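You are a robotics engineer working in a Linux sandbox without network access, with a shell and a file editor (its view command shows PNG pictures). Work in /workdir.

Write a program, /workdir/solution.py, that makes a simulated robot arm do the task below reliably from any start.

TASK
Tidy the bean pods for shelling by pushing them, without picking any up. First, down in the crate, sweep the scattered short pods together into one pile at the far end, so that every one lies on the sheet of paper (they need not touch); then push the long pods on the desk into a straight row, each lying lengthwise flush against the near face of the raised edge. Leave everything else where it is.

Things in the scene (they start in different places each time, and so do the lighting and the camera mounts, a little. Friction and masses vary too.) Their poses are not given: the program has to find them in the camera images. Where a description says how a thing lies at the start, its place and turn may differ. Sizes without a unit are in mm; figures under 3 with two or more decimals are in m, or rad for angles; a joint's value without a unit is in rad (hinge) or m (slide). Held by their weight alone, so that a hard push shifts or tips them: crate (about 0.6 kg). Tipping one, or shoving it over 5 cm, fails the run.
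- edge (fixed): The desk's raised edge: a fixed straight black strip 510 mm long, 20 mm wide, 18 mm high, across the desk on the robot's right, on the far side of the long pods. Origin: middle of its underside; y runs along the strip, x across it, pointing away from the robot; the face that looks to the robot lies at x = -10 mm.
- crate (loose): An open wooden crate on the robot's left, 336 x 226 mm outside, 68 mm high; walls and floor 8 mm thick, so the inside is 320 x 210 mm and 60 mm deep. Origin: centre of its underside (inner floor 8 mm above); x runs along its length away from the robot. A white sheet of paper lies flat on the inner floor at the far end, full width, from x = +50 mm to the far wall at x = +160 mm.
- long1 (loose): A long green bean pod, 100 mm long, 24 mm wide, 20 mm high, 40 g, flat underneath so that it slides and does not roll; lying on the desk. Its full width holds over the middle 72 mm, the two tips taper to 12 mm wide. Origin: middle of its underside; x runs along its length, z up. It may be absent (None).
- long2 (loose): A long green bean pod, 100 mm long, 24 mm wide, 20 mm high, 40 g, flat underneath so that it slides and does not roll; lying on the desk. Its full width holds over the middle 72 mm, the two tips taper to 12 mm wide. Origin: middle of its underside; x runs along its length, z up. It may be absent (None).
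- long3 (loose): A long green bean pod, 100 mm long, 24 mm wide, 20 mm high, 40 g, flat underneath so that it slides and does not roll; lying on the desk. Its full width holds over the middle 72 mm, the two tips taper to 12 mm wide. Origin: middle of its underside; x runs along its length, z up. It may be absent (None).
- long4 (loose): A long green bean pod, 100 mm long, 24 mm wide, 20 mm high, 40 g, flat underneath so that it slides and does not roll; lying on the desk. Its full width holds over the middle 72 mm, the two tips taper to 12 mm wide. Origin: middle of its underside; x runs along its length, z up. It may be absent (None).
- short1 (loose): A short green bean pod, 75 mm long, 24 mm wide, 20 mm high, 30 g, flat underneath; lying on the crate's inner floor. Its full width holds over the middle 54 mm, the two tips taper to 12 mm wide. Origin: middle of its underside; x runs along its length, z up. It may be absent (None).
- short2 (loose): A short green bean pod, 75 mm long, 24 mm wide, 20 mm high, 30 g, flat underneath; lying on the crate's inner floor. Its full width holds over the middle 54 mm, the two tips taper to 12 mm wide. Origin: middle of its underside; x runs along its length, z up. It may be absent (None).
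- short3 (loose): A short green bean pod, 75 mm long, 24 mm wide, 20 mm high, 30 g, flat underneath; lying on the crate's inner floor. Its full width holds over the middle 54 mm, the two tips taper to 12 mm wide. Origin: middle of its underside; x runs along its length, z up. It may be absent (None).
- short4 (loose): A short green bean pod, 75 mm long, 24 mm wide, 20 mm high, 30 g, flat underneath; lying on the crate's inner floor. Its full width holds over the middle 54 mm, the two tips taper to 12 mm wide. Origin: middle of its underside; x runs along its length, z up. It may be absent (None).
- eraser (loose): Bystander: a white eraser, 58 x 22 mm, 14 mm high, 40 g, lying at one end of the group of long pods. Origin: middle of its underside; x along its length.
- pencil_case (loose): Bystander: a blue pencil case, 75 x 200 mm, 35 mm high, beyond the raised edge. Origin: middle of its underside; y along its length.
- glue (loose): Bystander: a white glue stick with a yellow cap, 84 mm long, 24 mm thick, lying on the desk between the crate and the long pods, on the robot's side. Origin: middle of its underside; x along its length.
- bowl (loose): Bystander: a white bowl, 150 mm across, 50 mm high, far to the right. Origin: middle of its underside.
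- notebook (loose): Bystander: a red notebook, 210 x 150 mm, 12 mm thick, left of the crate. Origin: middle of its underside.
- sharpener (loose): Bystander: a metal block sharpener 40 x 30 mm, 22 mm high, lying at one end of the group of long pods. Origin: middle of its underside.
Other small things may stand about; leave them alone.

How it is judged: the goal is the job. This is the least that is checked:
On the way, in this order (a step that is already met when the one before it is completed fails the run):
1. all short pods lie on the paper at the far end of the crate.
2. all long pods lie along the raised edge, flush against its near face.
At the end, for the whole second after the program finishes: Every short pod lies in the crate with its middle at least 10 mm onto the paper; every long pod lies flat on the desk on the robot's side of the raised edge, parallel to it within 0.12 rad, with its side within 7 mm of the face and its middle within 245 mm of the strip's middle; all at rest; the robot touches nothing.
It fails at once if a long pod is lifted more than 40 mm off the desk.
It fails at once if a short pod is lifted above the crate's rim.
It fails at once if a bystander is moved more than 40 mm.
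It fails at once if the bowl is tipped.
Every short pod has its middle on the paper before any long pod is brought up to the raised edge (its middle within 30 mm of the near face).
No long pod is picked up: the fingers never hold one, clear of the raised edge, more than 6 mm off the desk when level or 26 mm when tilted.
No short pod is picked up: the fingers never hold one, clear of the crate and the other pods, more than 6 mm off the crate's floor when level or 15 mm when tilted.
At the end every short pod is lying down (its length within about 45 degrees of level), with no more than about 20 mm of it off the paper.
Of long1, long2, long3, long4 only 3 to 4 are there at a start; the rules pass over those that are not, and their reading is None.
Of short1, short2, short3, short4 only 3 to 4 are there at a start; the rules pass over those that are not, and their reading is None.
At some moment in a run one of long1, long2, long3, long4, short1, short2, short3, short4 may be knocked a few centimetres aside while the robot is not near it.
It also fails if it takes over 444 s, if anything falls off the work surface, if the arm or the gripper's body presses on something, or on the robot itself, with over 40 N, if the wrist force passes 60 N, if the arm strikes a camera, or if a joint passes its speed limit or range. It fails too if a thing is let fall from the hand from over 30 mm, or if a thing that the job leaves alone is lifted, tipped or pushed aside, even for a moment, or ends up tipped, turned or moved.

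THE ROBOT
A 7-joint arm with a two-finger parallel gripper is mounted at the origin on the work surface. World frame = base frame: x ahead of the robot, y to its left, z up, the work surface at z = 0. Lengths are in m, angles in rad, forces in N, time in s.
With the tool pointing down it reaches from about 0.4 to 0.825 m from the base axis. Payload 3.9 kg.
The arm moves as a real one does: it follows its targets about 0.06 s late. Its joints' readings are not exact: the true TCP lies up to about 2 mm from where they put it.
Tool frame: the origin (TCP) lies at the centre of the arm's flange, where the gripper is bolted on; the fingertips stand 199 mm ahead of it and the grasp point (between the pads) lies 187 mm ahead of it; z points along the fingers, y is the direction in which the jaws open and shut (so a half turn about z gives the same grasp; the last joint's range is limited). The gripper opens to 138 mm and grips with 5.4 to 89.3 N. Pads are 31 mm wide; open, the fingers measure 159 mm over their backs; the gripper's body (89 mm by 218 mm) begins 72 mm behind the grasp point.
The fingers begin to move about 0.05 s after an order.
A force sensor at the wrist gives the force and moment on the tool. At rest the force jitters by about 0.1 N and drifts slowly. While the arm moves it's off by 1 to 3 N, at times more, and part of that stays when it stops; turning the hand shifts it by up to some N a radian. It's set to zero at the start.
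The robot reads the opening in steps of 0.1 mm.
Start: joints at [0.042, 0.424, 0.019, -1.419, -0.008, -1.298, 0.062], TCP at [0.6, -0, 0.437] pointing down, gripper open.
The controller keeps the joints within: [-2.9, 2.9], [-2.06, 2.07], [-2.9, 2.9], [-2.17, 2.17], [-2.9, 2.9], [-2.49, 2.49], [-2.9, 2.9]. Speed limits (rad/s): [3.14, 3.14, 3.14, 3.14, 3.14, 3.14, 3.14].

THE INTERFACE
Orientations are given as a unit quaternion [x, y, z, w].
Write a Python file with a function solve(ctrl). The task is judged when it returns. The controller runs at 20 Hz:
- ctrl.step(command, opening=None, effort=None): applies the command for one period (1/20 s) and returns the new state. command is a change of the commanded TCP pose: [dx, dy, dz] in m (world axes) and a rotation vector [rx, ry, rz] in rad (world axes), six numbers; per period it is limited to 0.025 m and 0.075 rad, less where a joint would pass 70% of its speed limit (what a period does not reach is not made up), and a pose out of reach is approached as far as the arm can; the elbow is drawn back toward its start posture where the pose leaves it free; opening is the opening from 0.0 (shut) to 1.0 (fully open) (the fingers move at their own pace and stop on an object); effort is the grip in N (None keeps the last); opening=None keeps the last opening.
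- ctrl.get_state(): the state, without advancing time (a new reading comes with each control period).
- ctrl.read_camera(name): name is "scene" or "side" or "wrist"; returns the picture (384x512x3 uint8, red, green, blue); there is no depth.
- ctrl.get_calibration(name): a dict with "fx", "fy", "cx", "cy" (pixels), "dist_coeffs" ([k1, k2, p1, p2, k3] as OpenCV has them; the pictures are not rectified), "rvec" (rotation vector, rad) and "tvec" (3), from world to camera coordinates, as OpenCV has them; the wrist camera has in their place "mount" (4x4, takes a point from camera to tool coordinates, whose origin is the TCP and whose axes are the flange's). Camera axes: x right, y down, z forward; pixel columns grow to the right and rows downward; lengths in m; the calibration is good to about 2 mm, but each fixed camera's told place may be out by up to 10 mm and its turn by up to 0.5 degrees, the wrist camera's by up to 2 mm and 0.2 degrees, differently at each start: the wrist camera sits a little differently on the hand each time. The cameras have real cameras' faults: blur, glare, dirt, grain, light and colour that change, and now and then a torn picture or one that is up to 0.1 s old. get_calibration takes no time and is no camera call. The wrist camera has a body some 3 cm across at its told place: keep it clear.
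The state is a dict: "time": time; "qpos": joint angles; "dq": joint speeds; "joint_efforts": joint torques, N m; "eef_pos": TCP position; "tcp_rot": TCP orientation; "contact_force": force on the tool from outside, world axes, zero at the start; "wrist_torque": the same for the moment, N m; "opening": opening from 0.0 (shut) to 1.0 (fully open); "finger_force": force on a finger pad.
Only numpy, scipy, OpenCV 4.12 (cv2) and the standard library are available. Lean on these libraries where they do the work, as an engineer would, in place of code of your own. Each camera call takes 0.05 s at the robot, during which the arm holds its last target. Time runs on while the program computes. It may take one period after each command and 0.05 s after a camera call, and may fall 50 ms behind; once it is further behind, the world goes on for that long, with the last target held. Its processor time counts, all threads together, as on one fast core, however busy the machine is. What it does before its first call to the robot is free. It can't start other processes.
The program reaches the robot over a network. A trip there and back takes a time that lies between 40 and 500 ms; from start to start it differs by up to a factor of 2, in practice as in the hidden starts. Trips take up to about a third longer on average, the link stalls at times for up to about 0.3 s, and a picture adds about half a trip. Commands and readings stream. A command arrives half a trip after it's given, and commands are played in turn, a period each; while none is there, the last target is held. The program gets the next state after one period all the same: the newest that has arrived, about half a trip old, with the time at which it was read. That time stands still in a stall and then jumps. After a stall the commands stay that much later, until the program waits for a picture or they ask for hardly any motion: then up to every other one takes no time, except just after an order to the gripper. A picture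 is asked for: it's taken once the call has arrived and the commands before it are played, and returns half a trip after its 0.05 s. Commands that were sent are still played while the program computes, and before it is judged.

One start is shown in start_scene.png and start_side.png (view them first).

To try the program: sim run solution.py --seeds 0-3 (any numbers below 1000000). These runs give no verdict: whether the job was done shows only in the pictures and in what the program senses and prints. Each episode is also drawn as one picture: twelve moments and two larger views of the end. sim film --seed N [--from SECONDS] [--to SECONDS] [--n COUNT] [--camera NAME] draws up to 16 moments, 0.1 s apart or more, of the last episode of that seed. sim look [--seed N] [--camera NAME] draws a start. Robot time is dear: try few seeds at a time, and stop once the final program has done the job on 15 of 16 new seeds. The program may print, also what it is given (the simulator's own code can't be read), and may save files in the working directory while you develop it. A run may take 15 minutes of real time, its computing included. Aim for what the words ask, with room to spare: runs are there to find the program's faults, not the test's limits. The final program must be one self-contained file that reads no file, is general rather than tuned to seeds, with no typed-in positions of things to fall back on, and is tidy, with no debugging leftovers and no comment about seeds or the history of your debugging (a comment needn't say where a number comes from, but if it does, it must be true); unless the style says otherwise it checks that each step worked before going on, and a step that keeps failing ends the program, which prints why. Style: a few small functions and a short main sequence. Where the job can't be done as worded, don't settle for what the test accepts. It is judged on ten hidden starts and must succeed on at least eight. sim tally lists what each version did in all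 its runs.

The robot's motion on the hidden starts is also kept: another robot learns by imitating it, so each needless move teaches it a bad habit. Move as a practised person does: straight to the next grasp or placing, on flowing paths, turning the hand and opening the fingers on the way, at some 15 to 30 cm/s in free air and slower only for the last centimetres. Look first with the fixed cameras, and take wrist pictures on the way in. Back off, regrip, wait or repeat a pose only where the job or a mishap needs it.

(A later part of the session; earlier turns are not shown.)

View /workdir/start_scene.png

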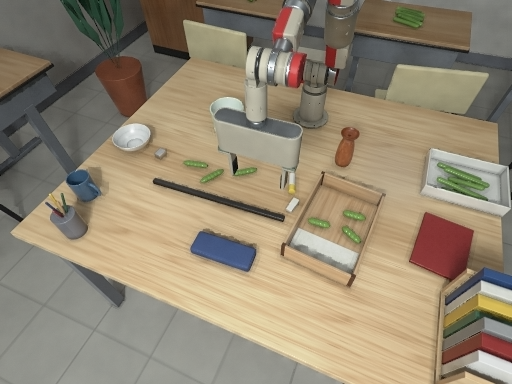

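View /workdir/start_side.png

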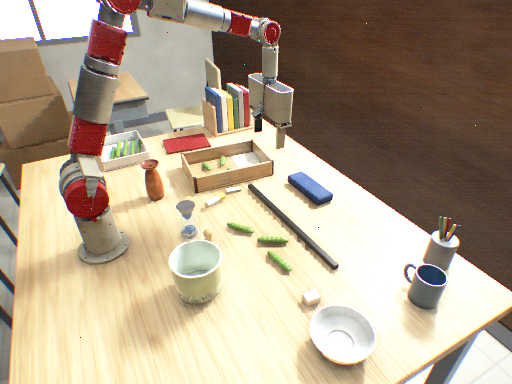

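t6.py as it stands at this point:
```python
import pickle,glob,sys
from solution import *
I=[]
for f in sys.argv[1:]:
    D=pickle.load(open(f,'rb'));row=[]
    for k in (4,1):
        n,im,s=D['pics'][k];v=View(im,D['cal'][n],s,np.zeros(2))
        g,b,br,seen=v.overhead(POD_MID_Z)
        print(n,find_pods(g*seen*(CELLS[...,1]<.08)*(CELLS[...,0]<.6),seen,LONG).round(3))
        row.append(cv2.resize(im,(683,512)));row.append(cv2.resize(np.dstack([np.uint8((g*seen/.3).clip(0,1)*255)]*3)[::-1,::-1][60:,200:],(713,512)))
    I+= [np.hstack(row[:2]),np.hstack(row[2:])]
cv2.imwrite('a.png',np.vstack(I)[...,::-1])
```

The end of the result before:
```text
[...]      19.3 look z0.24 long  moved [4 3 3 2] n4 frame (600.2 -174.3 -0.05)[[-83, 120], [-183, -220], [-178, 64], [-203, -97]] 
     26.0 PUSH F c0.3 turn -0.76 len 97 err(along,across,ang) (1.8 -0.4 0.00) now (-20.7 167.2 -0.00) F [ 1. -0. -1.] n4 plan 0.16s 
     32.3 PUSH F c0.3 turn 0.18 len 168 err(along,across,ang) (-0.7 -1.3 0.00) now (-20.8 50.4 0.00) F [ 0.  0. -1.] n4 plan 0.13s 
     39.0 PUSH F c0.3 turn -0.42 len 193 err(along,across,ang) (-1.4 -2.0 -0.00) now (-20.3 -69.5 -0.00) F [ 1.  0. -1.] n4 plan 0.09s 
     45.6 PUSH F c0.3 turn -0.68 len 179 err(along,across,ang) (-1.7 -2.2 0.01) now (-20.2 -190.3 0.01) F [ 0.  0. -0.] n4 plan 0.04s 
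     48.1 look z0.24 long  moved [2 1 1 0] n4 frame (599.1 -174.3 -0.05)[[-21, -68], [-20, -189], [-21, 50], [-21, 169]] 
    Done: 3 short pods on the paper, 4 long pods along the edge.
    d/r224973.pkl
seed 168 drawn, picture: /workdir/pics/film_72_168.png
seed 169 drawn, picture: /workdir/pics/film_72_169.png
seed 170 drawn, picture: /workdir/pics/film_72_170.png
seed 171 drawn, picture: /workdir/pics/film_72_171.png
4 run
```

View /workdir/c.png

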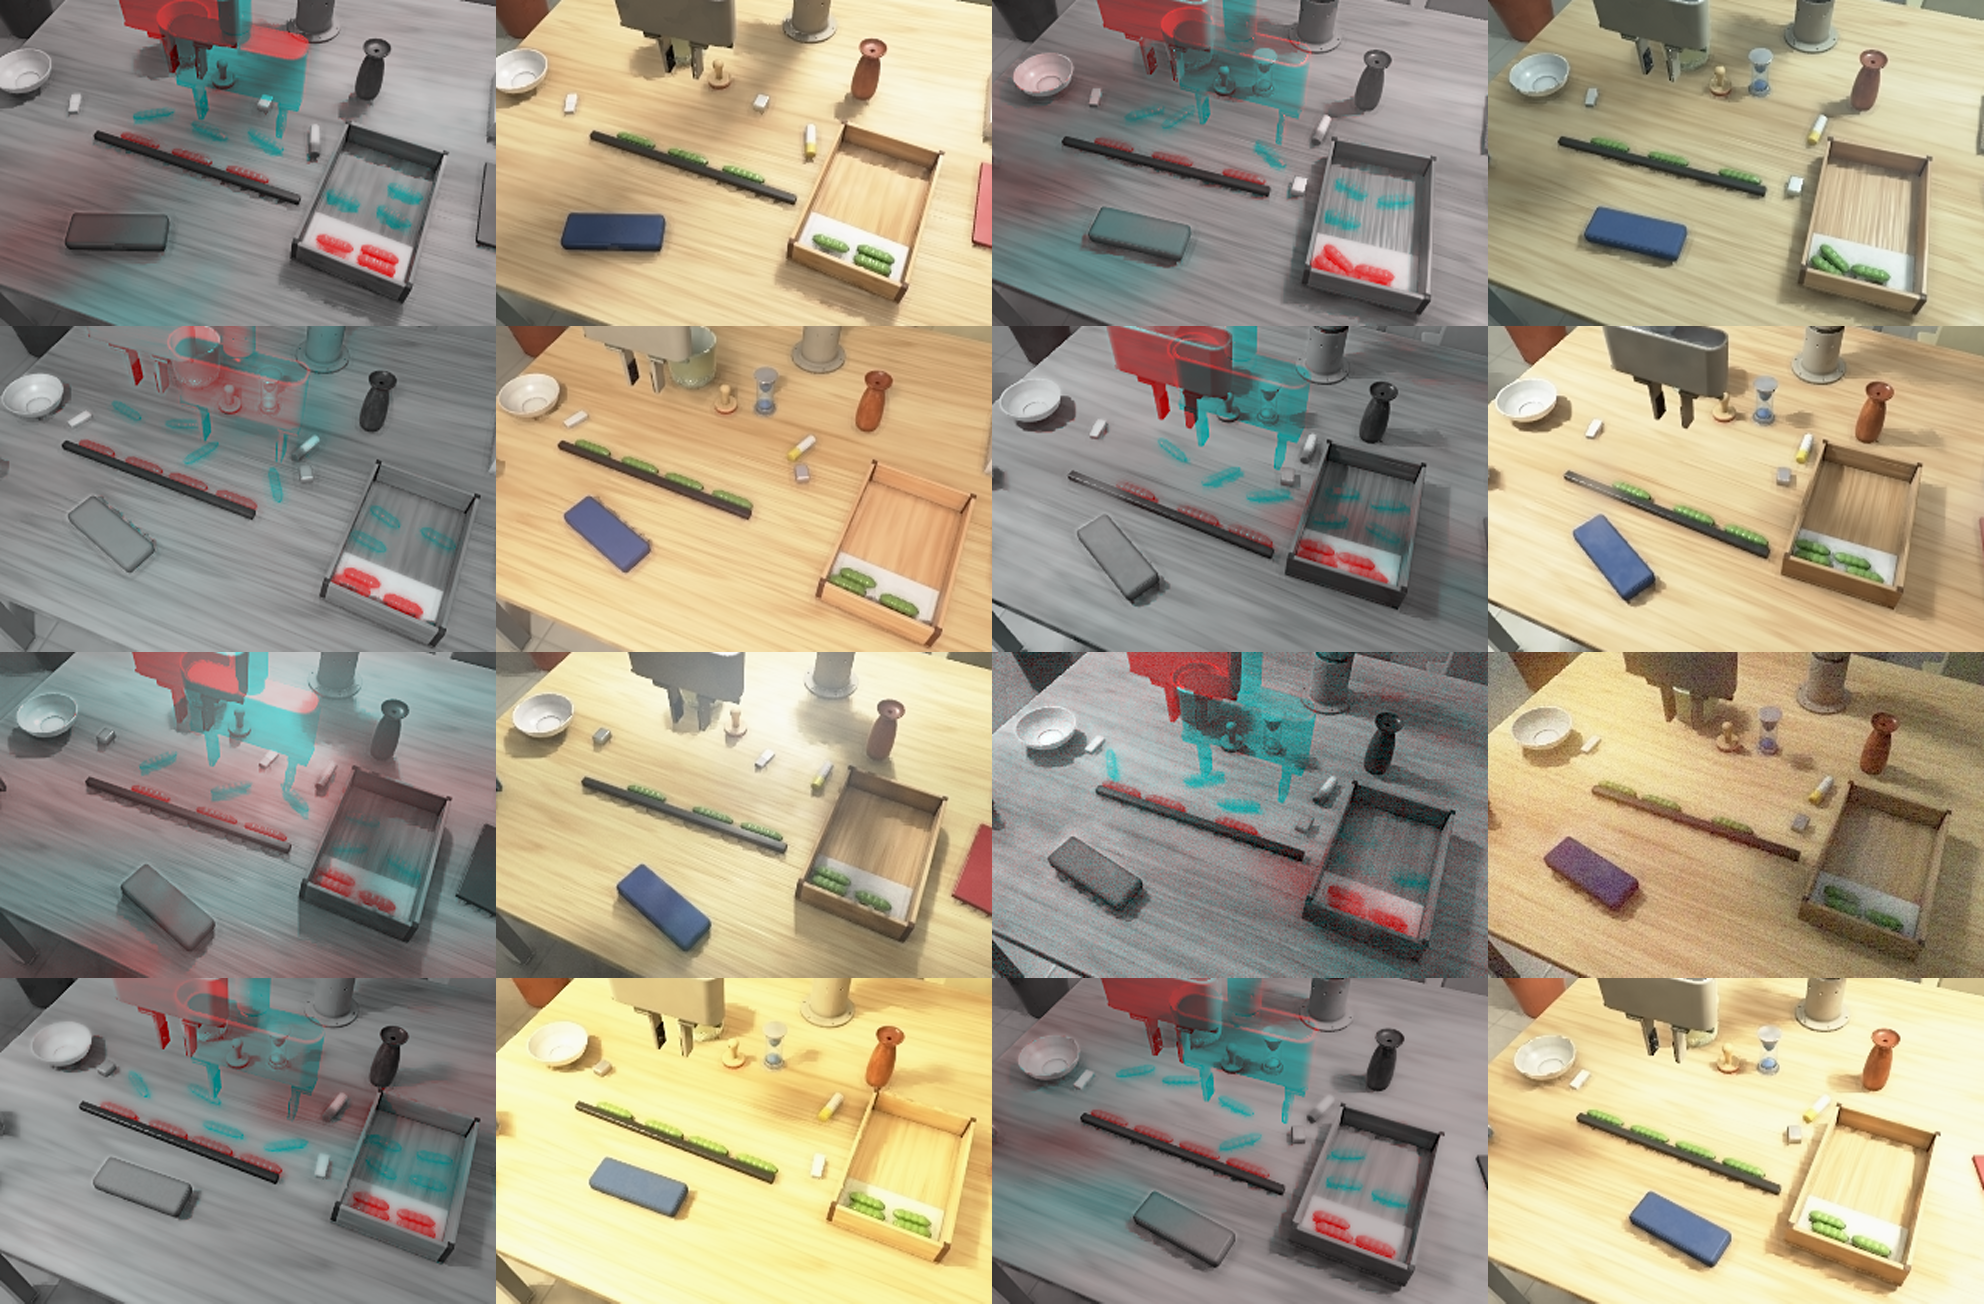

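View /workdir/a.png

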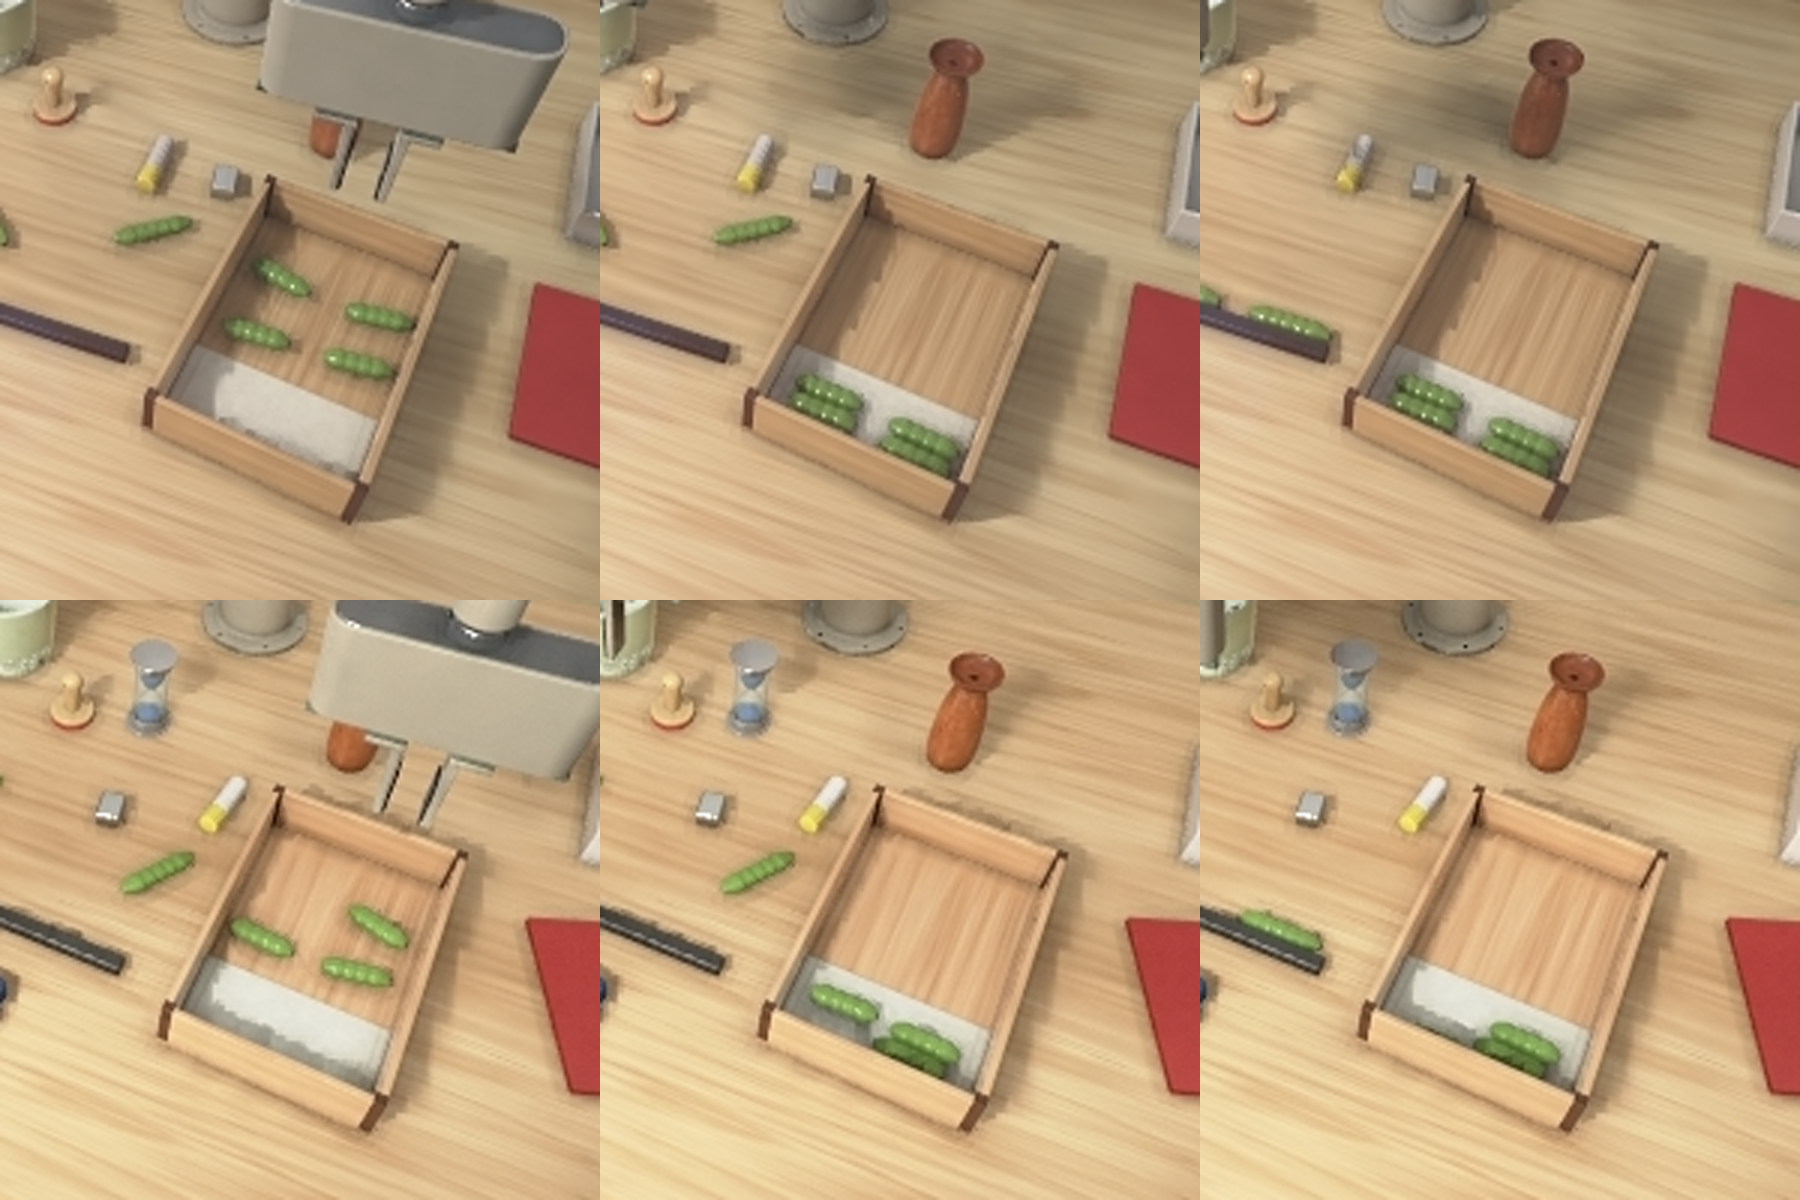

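```bash
cd /workdir && sed -n '/^seed 169/,/Done/p' runc.log | cut -c1-170; python3 t6.py d/r233521.pkl | head -30; cp a.png b.png; python3 show.py d/r233521.pkl a.png
```

View /workdir/b.png

View /workdir/a.png

```text
seed 169: ran (56.4 s, 5.89 s of it while the program computed)
  peaks (forces smoothed over 0.04 s; joint_speed as a share of its limit): {'wrist_N': 9.42, 'joint_speed': 0.43}
  printed:
      3.6 look z0.24 short moved [3 5 5] n3 frame (515.0 278.3 -0.00)[[4, 60], [9, -49], [-58, -56]] 
      7.0 look z0.08 short moved [2 3 2] n3 frame (515.0 278.3 -0.00) 
     10.9 PUSH F c0.9 turn 0.05 len 167 err(along,across,ang) (-1.8 -0.9 -0.08) now (98.9 -43.2 -0.08) F [ 0.  0. -1.] n3 plan 0.16s 
     12.8 look z0.08 short moved [3 7 0] n3 frame (515.0 278.3 -0.00) 
     16.4 PUSH F c0.7 turn 0.00 len 131 err(along,across,ang) (-3.6 -1.5 -0.02) now (116.5 39.8 -0.02) F [ 0. -0. -1.] n3 plan 0.06s 
     20.1 look z0.24 long  moved [250  10 140 104 214  68 139  66 111 144 181 145 182 161 108  90  11  15
     159] n3 frame (560.2 -132.6 0.01)[[-80, 69], [-83, -274], [-127, -42]] GONE
       scene crate [[117, 45], [102, -38]] wrist [[117, 40], [98, -47], [118, -42]]
     23.1 look z0.06 long  moved [5 0 7] n3 frame (562.5 -132.6 0.01) 
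     26.6 PUSH F c0.1 turn -0.29 len 77 err(along,across,ang) (7.6 0.2 -0.01) now (-21.1 92.8 -0.02) F [ 0.  0. -1.] n3 plan 0.33s 
     28.9 look z0.06 long  moved [0 3 0] n3 frame (561.9 -132.6 0.02) 
    NO PLAN
     33.2 look z0.24 long  moved [3 1 8] n3 frame (562.9 -132.5 0.02)[[-21, 93], [-90, -270], [-132, -38]] 
     35.4 look z0.06 long  moved [0 0 1] n3 frame (562.9 -132.5 0.02) 
     39.4 PUSH F c0.2 turn -0.61 len 127 err(along,across,ang) (-4.6 -0.6 -0.01) now (-21.2 -28.6 -0.01) F [ 0.  0. -1.] n3 plan 0.24s 
     41.9 look z0.06 long  moved [0 0 2] n3 frame (562.7 -132.5 0.02) 
     45.0 PUSH Bs c3.4 turn 0.00 len 80 err(along,across,ang) (-4.3 -1.9 0.01) now (-128.1 -211.3 -0.93) F [ 0.  0. -1.] n3 plan 0.11s 
     47.6 look z0.06 long  moved [ 4 58  0] n3 frame (562.7 -132.5 0.02) 
     52.0 PUSH F c0.6 turn 0.93 len 133 err(along,across,ang) (-3.3 -2.2 -0.03) now (-20.2 -200.8 -0.04) F [ 0.  1. -1.] n3 plan 0.03s 
     54.4 look z0.24 long  moved [3 2 2] n3 frame (562.7 -132.5 0.02)[[-21, -203], [-21, 92], [-21, -88]] 
       scene crate [[117, 46], [103, -41]] wrist [[117, 40], [98, -47], [118, -42]]
    Done: 3 short pods on the paper, 3 long pods along the edge.
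seed 169 drawn, picture: /workdir/pics/film_72_169.png
seed 170 drawn, picture: /workdir/pics/film_72_170.png
seed 171 drawn, picture: /workdir/pics/film_72_171.png
4 run
scene [[ 1.720e-01 -6.270e-01  1.568e+00]
 [ 5.570e-01 -6.670e-01  5.000e-03]
 [ 2.270e-01 -6.670e-01 -6.000e-03]
 [ 4.760e-01 -4.210e-01  6.140e-01]
 [ 3.670e-01 -5.780e-01  8.290e-01]
 [ 1.740e-01 -4.660e-01  1.498e+00]
 [ 2.070e-01 -5.430e-01 -7.500e-02]
 [ 2.970e-01 -6.370e-01 -4.000e-03]
 [ 3.810e-01 -5.360e-01  5.230e-01]
 [ 2.070e-01 -5.710e-01  4.000e-03]
 [ 3.850e-01 -4.580e-01  6.900e-02]
 [ 3.170e-01 -5.350e-01  1.570e+00]
 [ 2.400e-01 -4.130e-01 -6.840e-01]
 [ 4.430e-01 -3.530e-01  7.800e-02]
 [ 3.810e-01 -3.100e-01  4.400e-02]
 [ 4.180e-01 -3.830e-01  4.000e-03]
 [ 4.610e-01 -3.030e-01 -7.240e-01]
 [ 3.350e-01 -4.360e-01 -3.800e-02]
 [ 2.830e-01 -5.520e-01  1.394e+00]
 [ 2.480e-01 -4.670e-01 -1.100e-02]
 [ 2.970e-01 -3.970e-01  2.000e-03]
 [ 3.330e-01 -4.190e-01 -5.000e-03]
 [ 2.280e-01 -5.020e-01 -6.620e-01]
 [ 3.050e-01 -3.550e-01  2.000e-03]
 [ 3.580e-01 -4.790e-01  1.500e-02]
 [ 2.180e-01 -6.140e-01  7.020e-01]
 [ 3.180e-01 -3.810e-01 -1.000e-03]
 [ 5.070e-01 -2.560e-01 -1.125e+00]
 [ 4.140e-01 -2.680e-01  5.460e-01]
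 [ 3.360e-01 -3.380e-01  6.000e-03]
```

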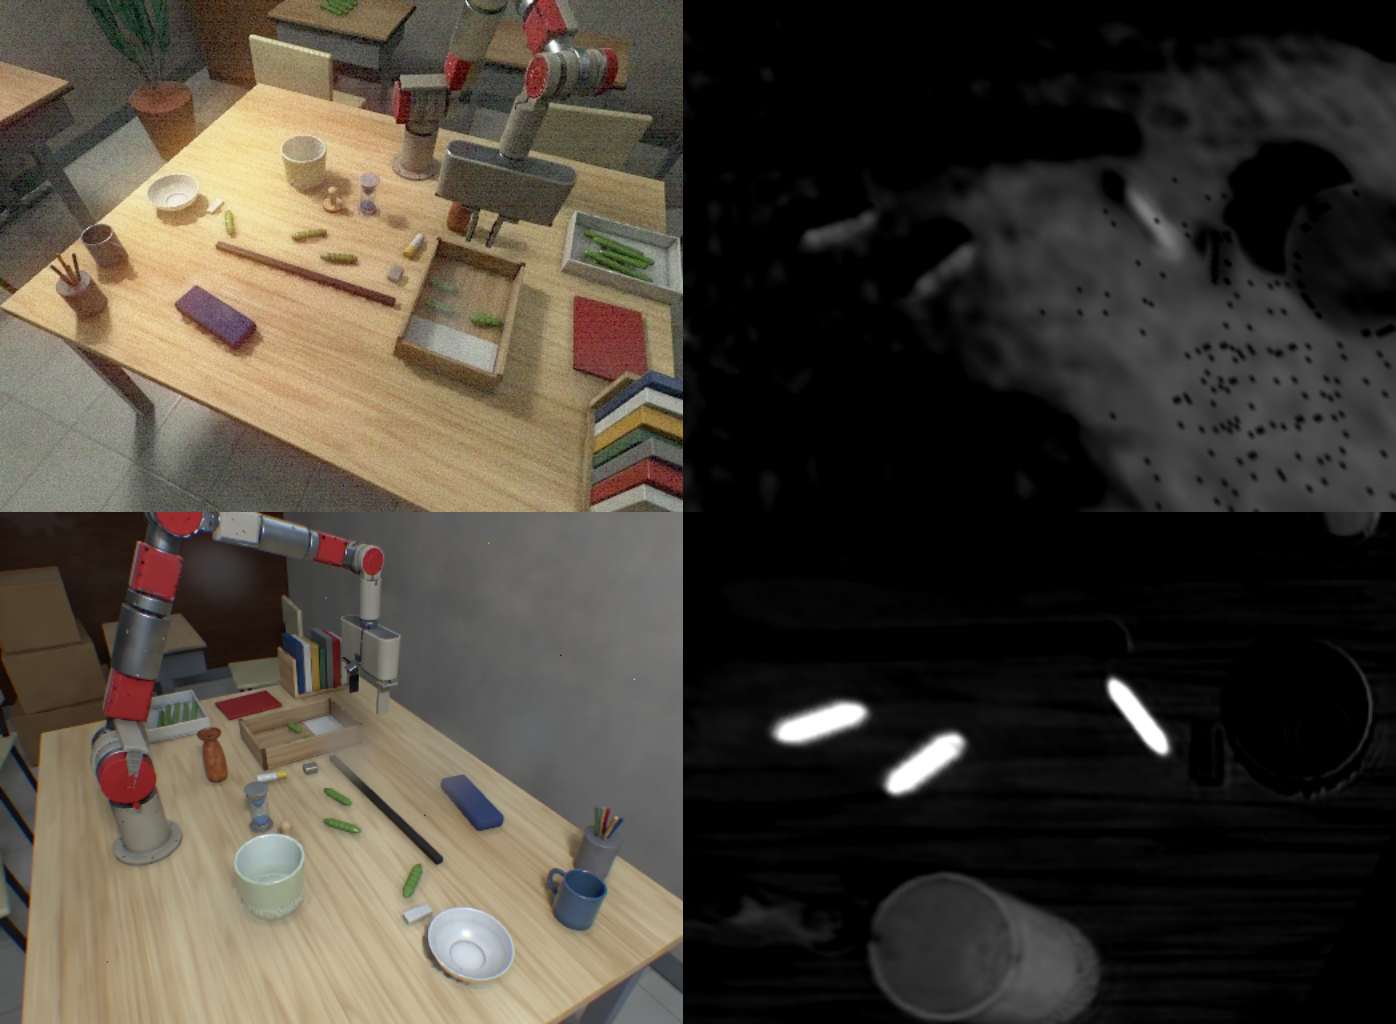

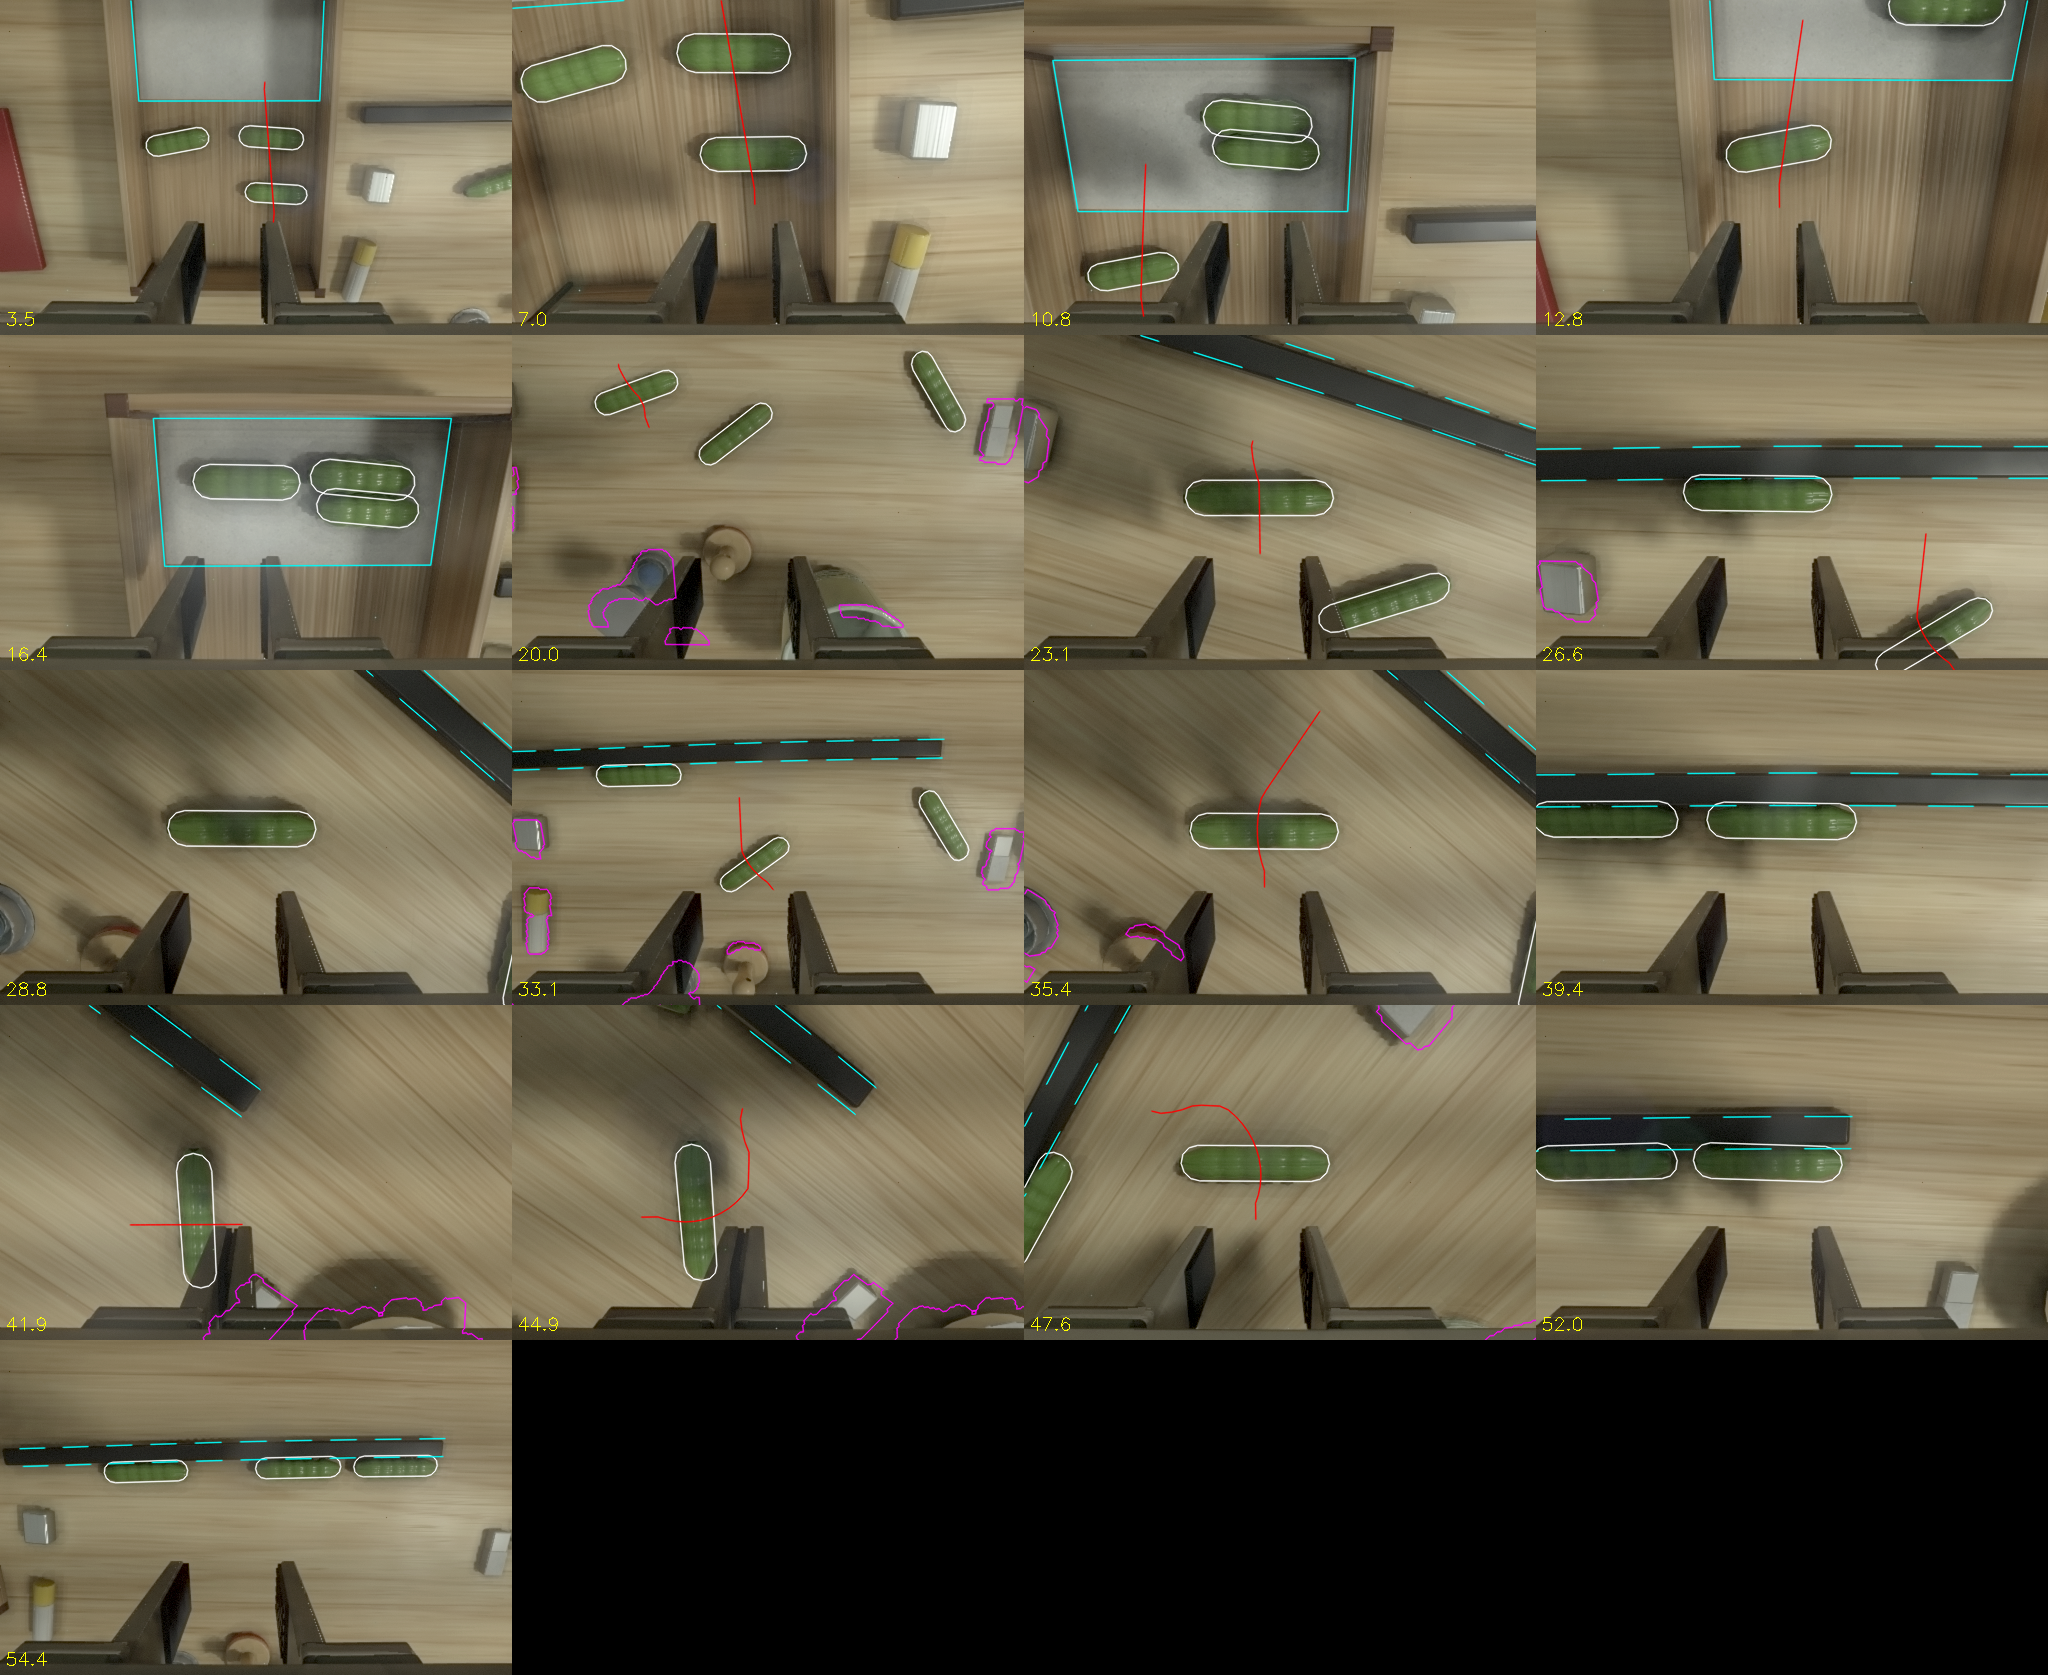

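```bash
cd /workdir && sim run solution.py --seeds 172-175; python3 - <<'E'
import cv2,glob,numpy as np
I=[cv2.imread(sorted(glob.glob(f'pics/film_*_{s}.png'))[-1]) for s in range(172,176)]
cv2.imwrite('a.png',np.vstack([np.hstack([np.vstack([i[:225,:300],i[450:675,900:]]),i[675:]]) for i in I]))
E
grep -n -i 'seed\|debug\|open(\|print' solution.py; awk 'length>120' solution.py; wc -l solution.py; sim tally | tail -25
```

View /workdir/a.png

```text
seed 172: ran (5.4 s, 0.35 s of it while the program computed)
  peaks (forces smoothed over 0.04 s; joint_speed as a share of its limit): {'wrist_N': 2.74, 'joint_speed': 0.16}
  printed:
    Stopped: no long pods are to be seen.
seed 173: ran (53.53 s, 2.64 s of it while the program computed)
  peaks (forces smoothed over 0.04 s; joint_speed as a share of its limit): {'wrist_N': 17.64, 'joint_speed': 0.43}
  printed:
    Done: 4 short pods on the paper, 4 long pods along the edge.
seed 174: ran (62.7 s, 3.94 s of it while the program computed)
  peaks (forces smoothed over 0.04 s; joint_speed as a share of its limit): {'wrist_N': 16.51, 'joint_speed': 0.43}
  printed:
    Done: 3 short pods on the paper, 4 long pods along the edge.
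seed 175: ran (44.45 s, 1.62 s of it while the program computed)
  peaks (forces smoothed over 0.04 s; joint_speed as a share of its limit): {'wrist_N': 7.07, 'joint_speed': 0.38}
  printed:
    Done: 3 short pods on the paper, 3 long pods along the edge.
seed 172 drawn, picture: /workdir/pics/film_76_172.png
seed 173 drawn, picture: /workdir/pics/film_76_173.png
seed 174 drawn, picture: /workdir/pics/film_76_174.png
seed 175 drawn, picture: /workdir/pics/film_76_175.png
4 run
817:                print(f"Done: {len(crate.pods)} short pods on the paper, {len(edge.pods)} long pods along the edge.")
822:        print(f"Stopped: {reason}.")
822 solution.py
versions 1-6: 16 runs
version 7, dev2.py: 1 runs, on seeds 0; peak wrist force 8 N, highest fall 1 mm, largest shift of a thing to be left alone 0 mm
version 8, probe3.py: 1 runs, on seeds 1; peak wrist force 3 N, highest fall 0 mm, largest shift of a thing to be left alone 0 mm
version 9, dev.py: 3 runs, on seeds 2-4; peak wrist force 12 N, highest fall 2 mm, largest shift of a thing to be left alone 0 mm
version 10, dev.py: 4 runs, on seeds 5-8; peak wrist force 14 N, highest fall 0 mm, largest shift of a thing to be left alone 0 mm
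version 11, dev.py: 6 runs, on seeds 100-105; peak wrist force 16 N, highest fall 0 mm, largest shift of a thing to be left alone 0 mm
version 12, dev.py: 4 runs, on seeds 110-113; peak wrist force 8 N, highest fall 2 mm, largest shift of a thing to be left alone 0 mm
version 13, dev.py: 2 runs, on seeds 110,113; peak wrist force 55 N, highest fall 13 mm, largest shift of a thing to be left alone 0 mm
version 14, dev.py: 5 runs, on seeds 110,120-123; peak wrist force 12 N, highest fall 0 mm, largest shift of a thing to be left alone 0 mm
version 15, dev.py: 12 runs, on seeds 130-141; peak wrist force 22 N, highest fall 1 mm, largest shift of a thing to be left alone 0 mm
version 16, dev.py: 5 runs, on seeds 138,150-153; peak wrist force 60 N, highest fall 0 mm, largest shift of a thing to be left alone 110 mm
version 17, dev.py: 13 runs, on seeds 153,160-171; peak wrist force 20 N, highest fall 1 mm, largest shift of a thing to be left alone 0 mm
version 18, solution.py as it stands: 4 runs, on seeds 172-175; peak wrist force 18 N, highest fall 0 mm, largest shift of a thing to be left alone 0 mm
```

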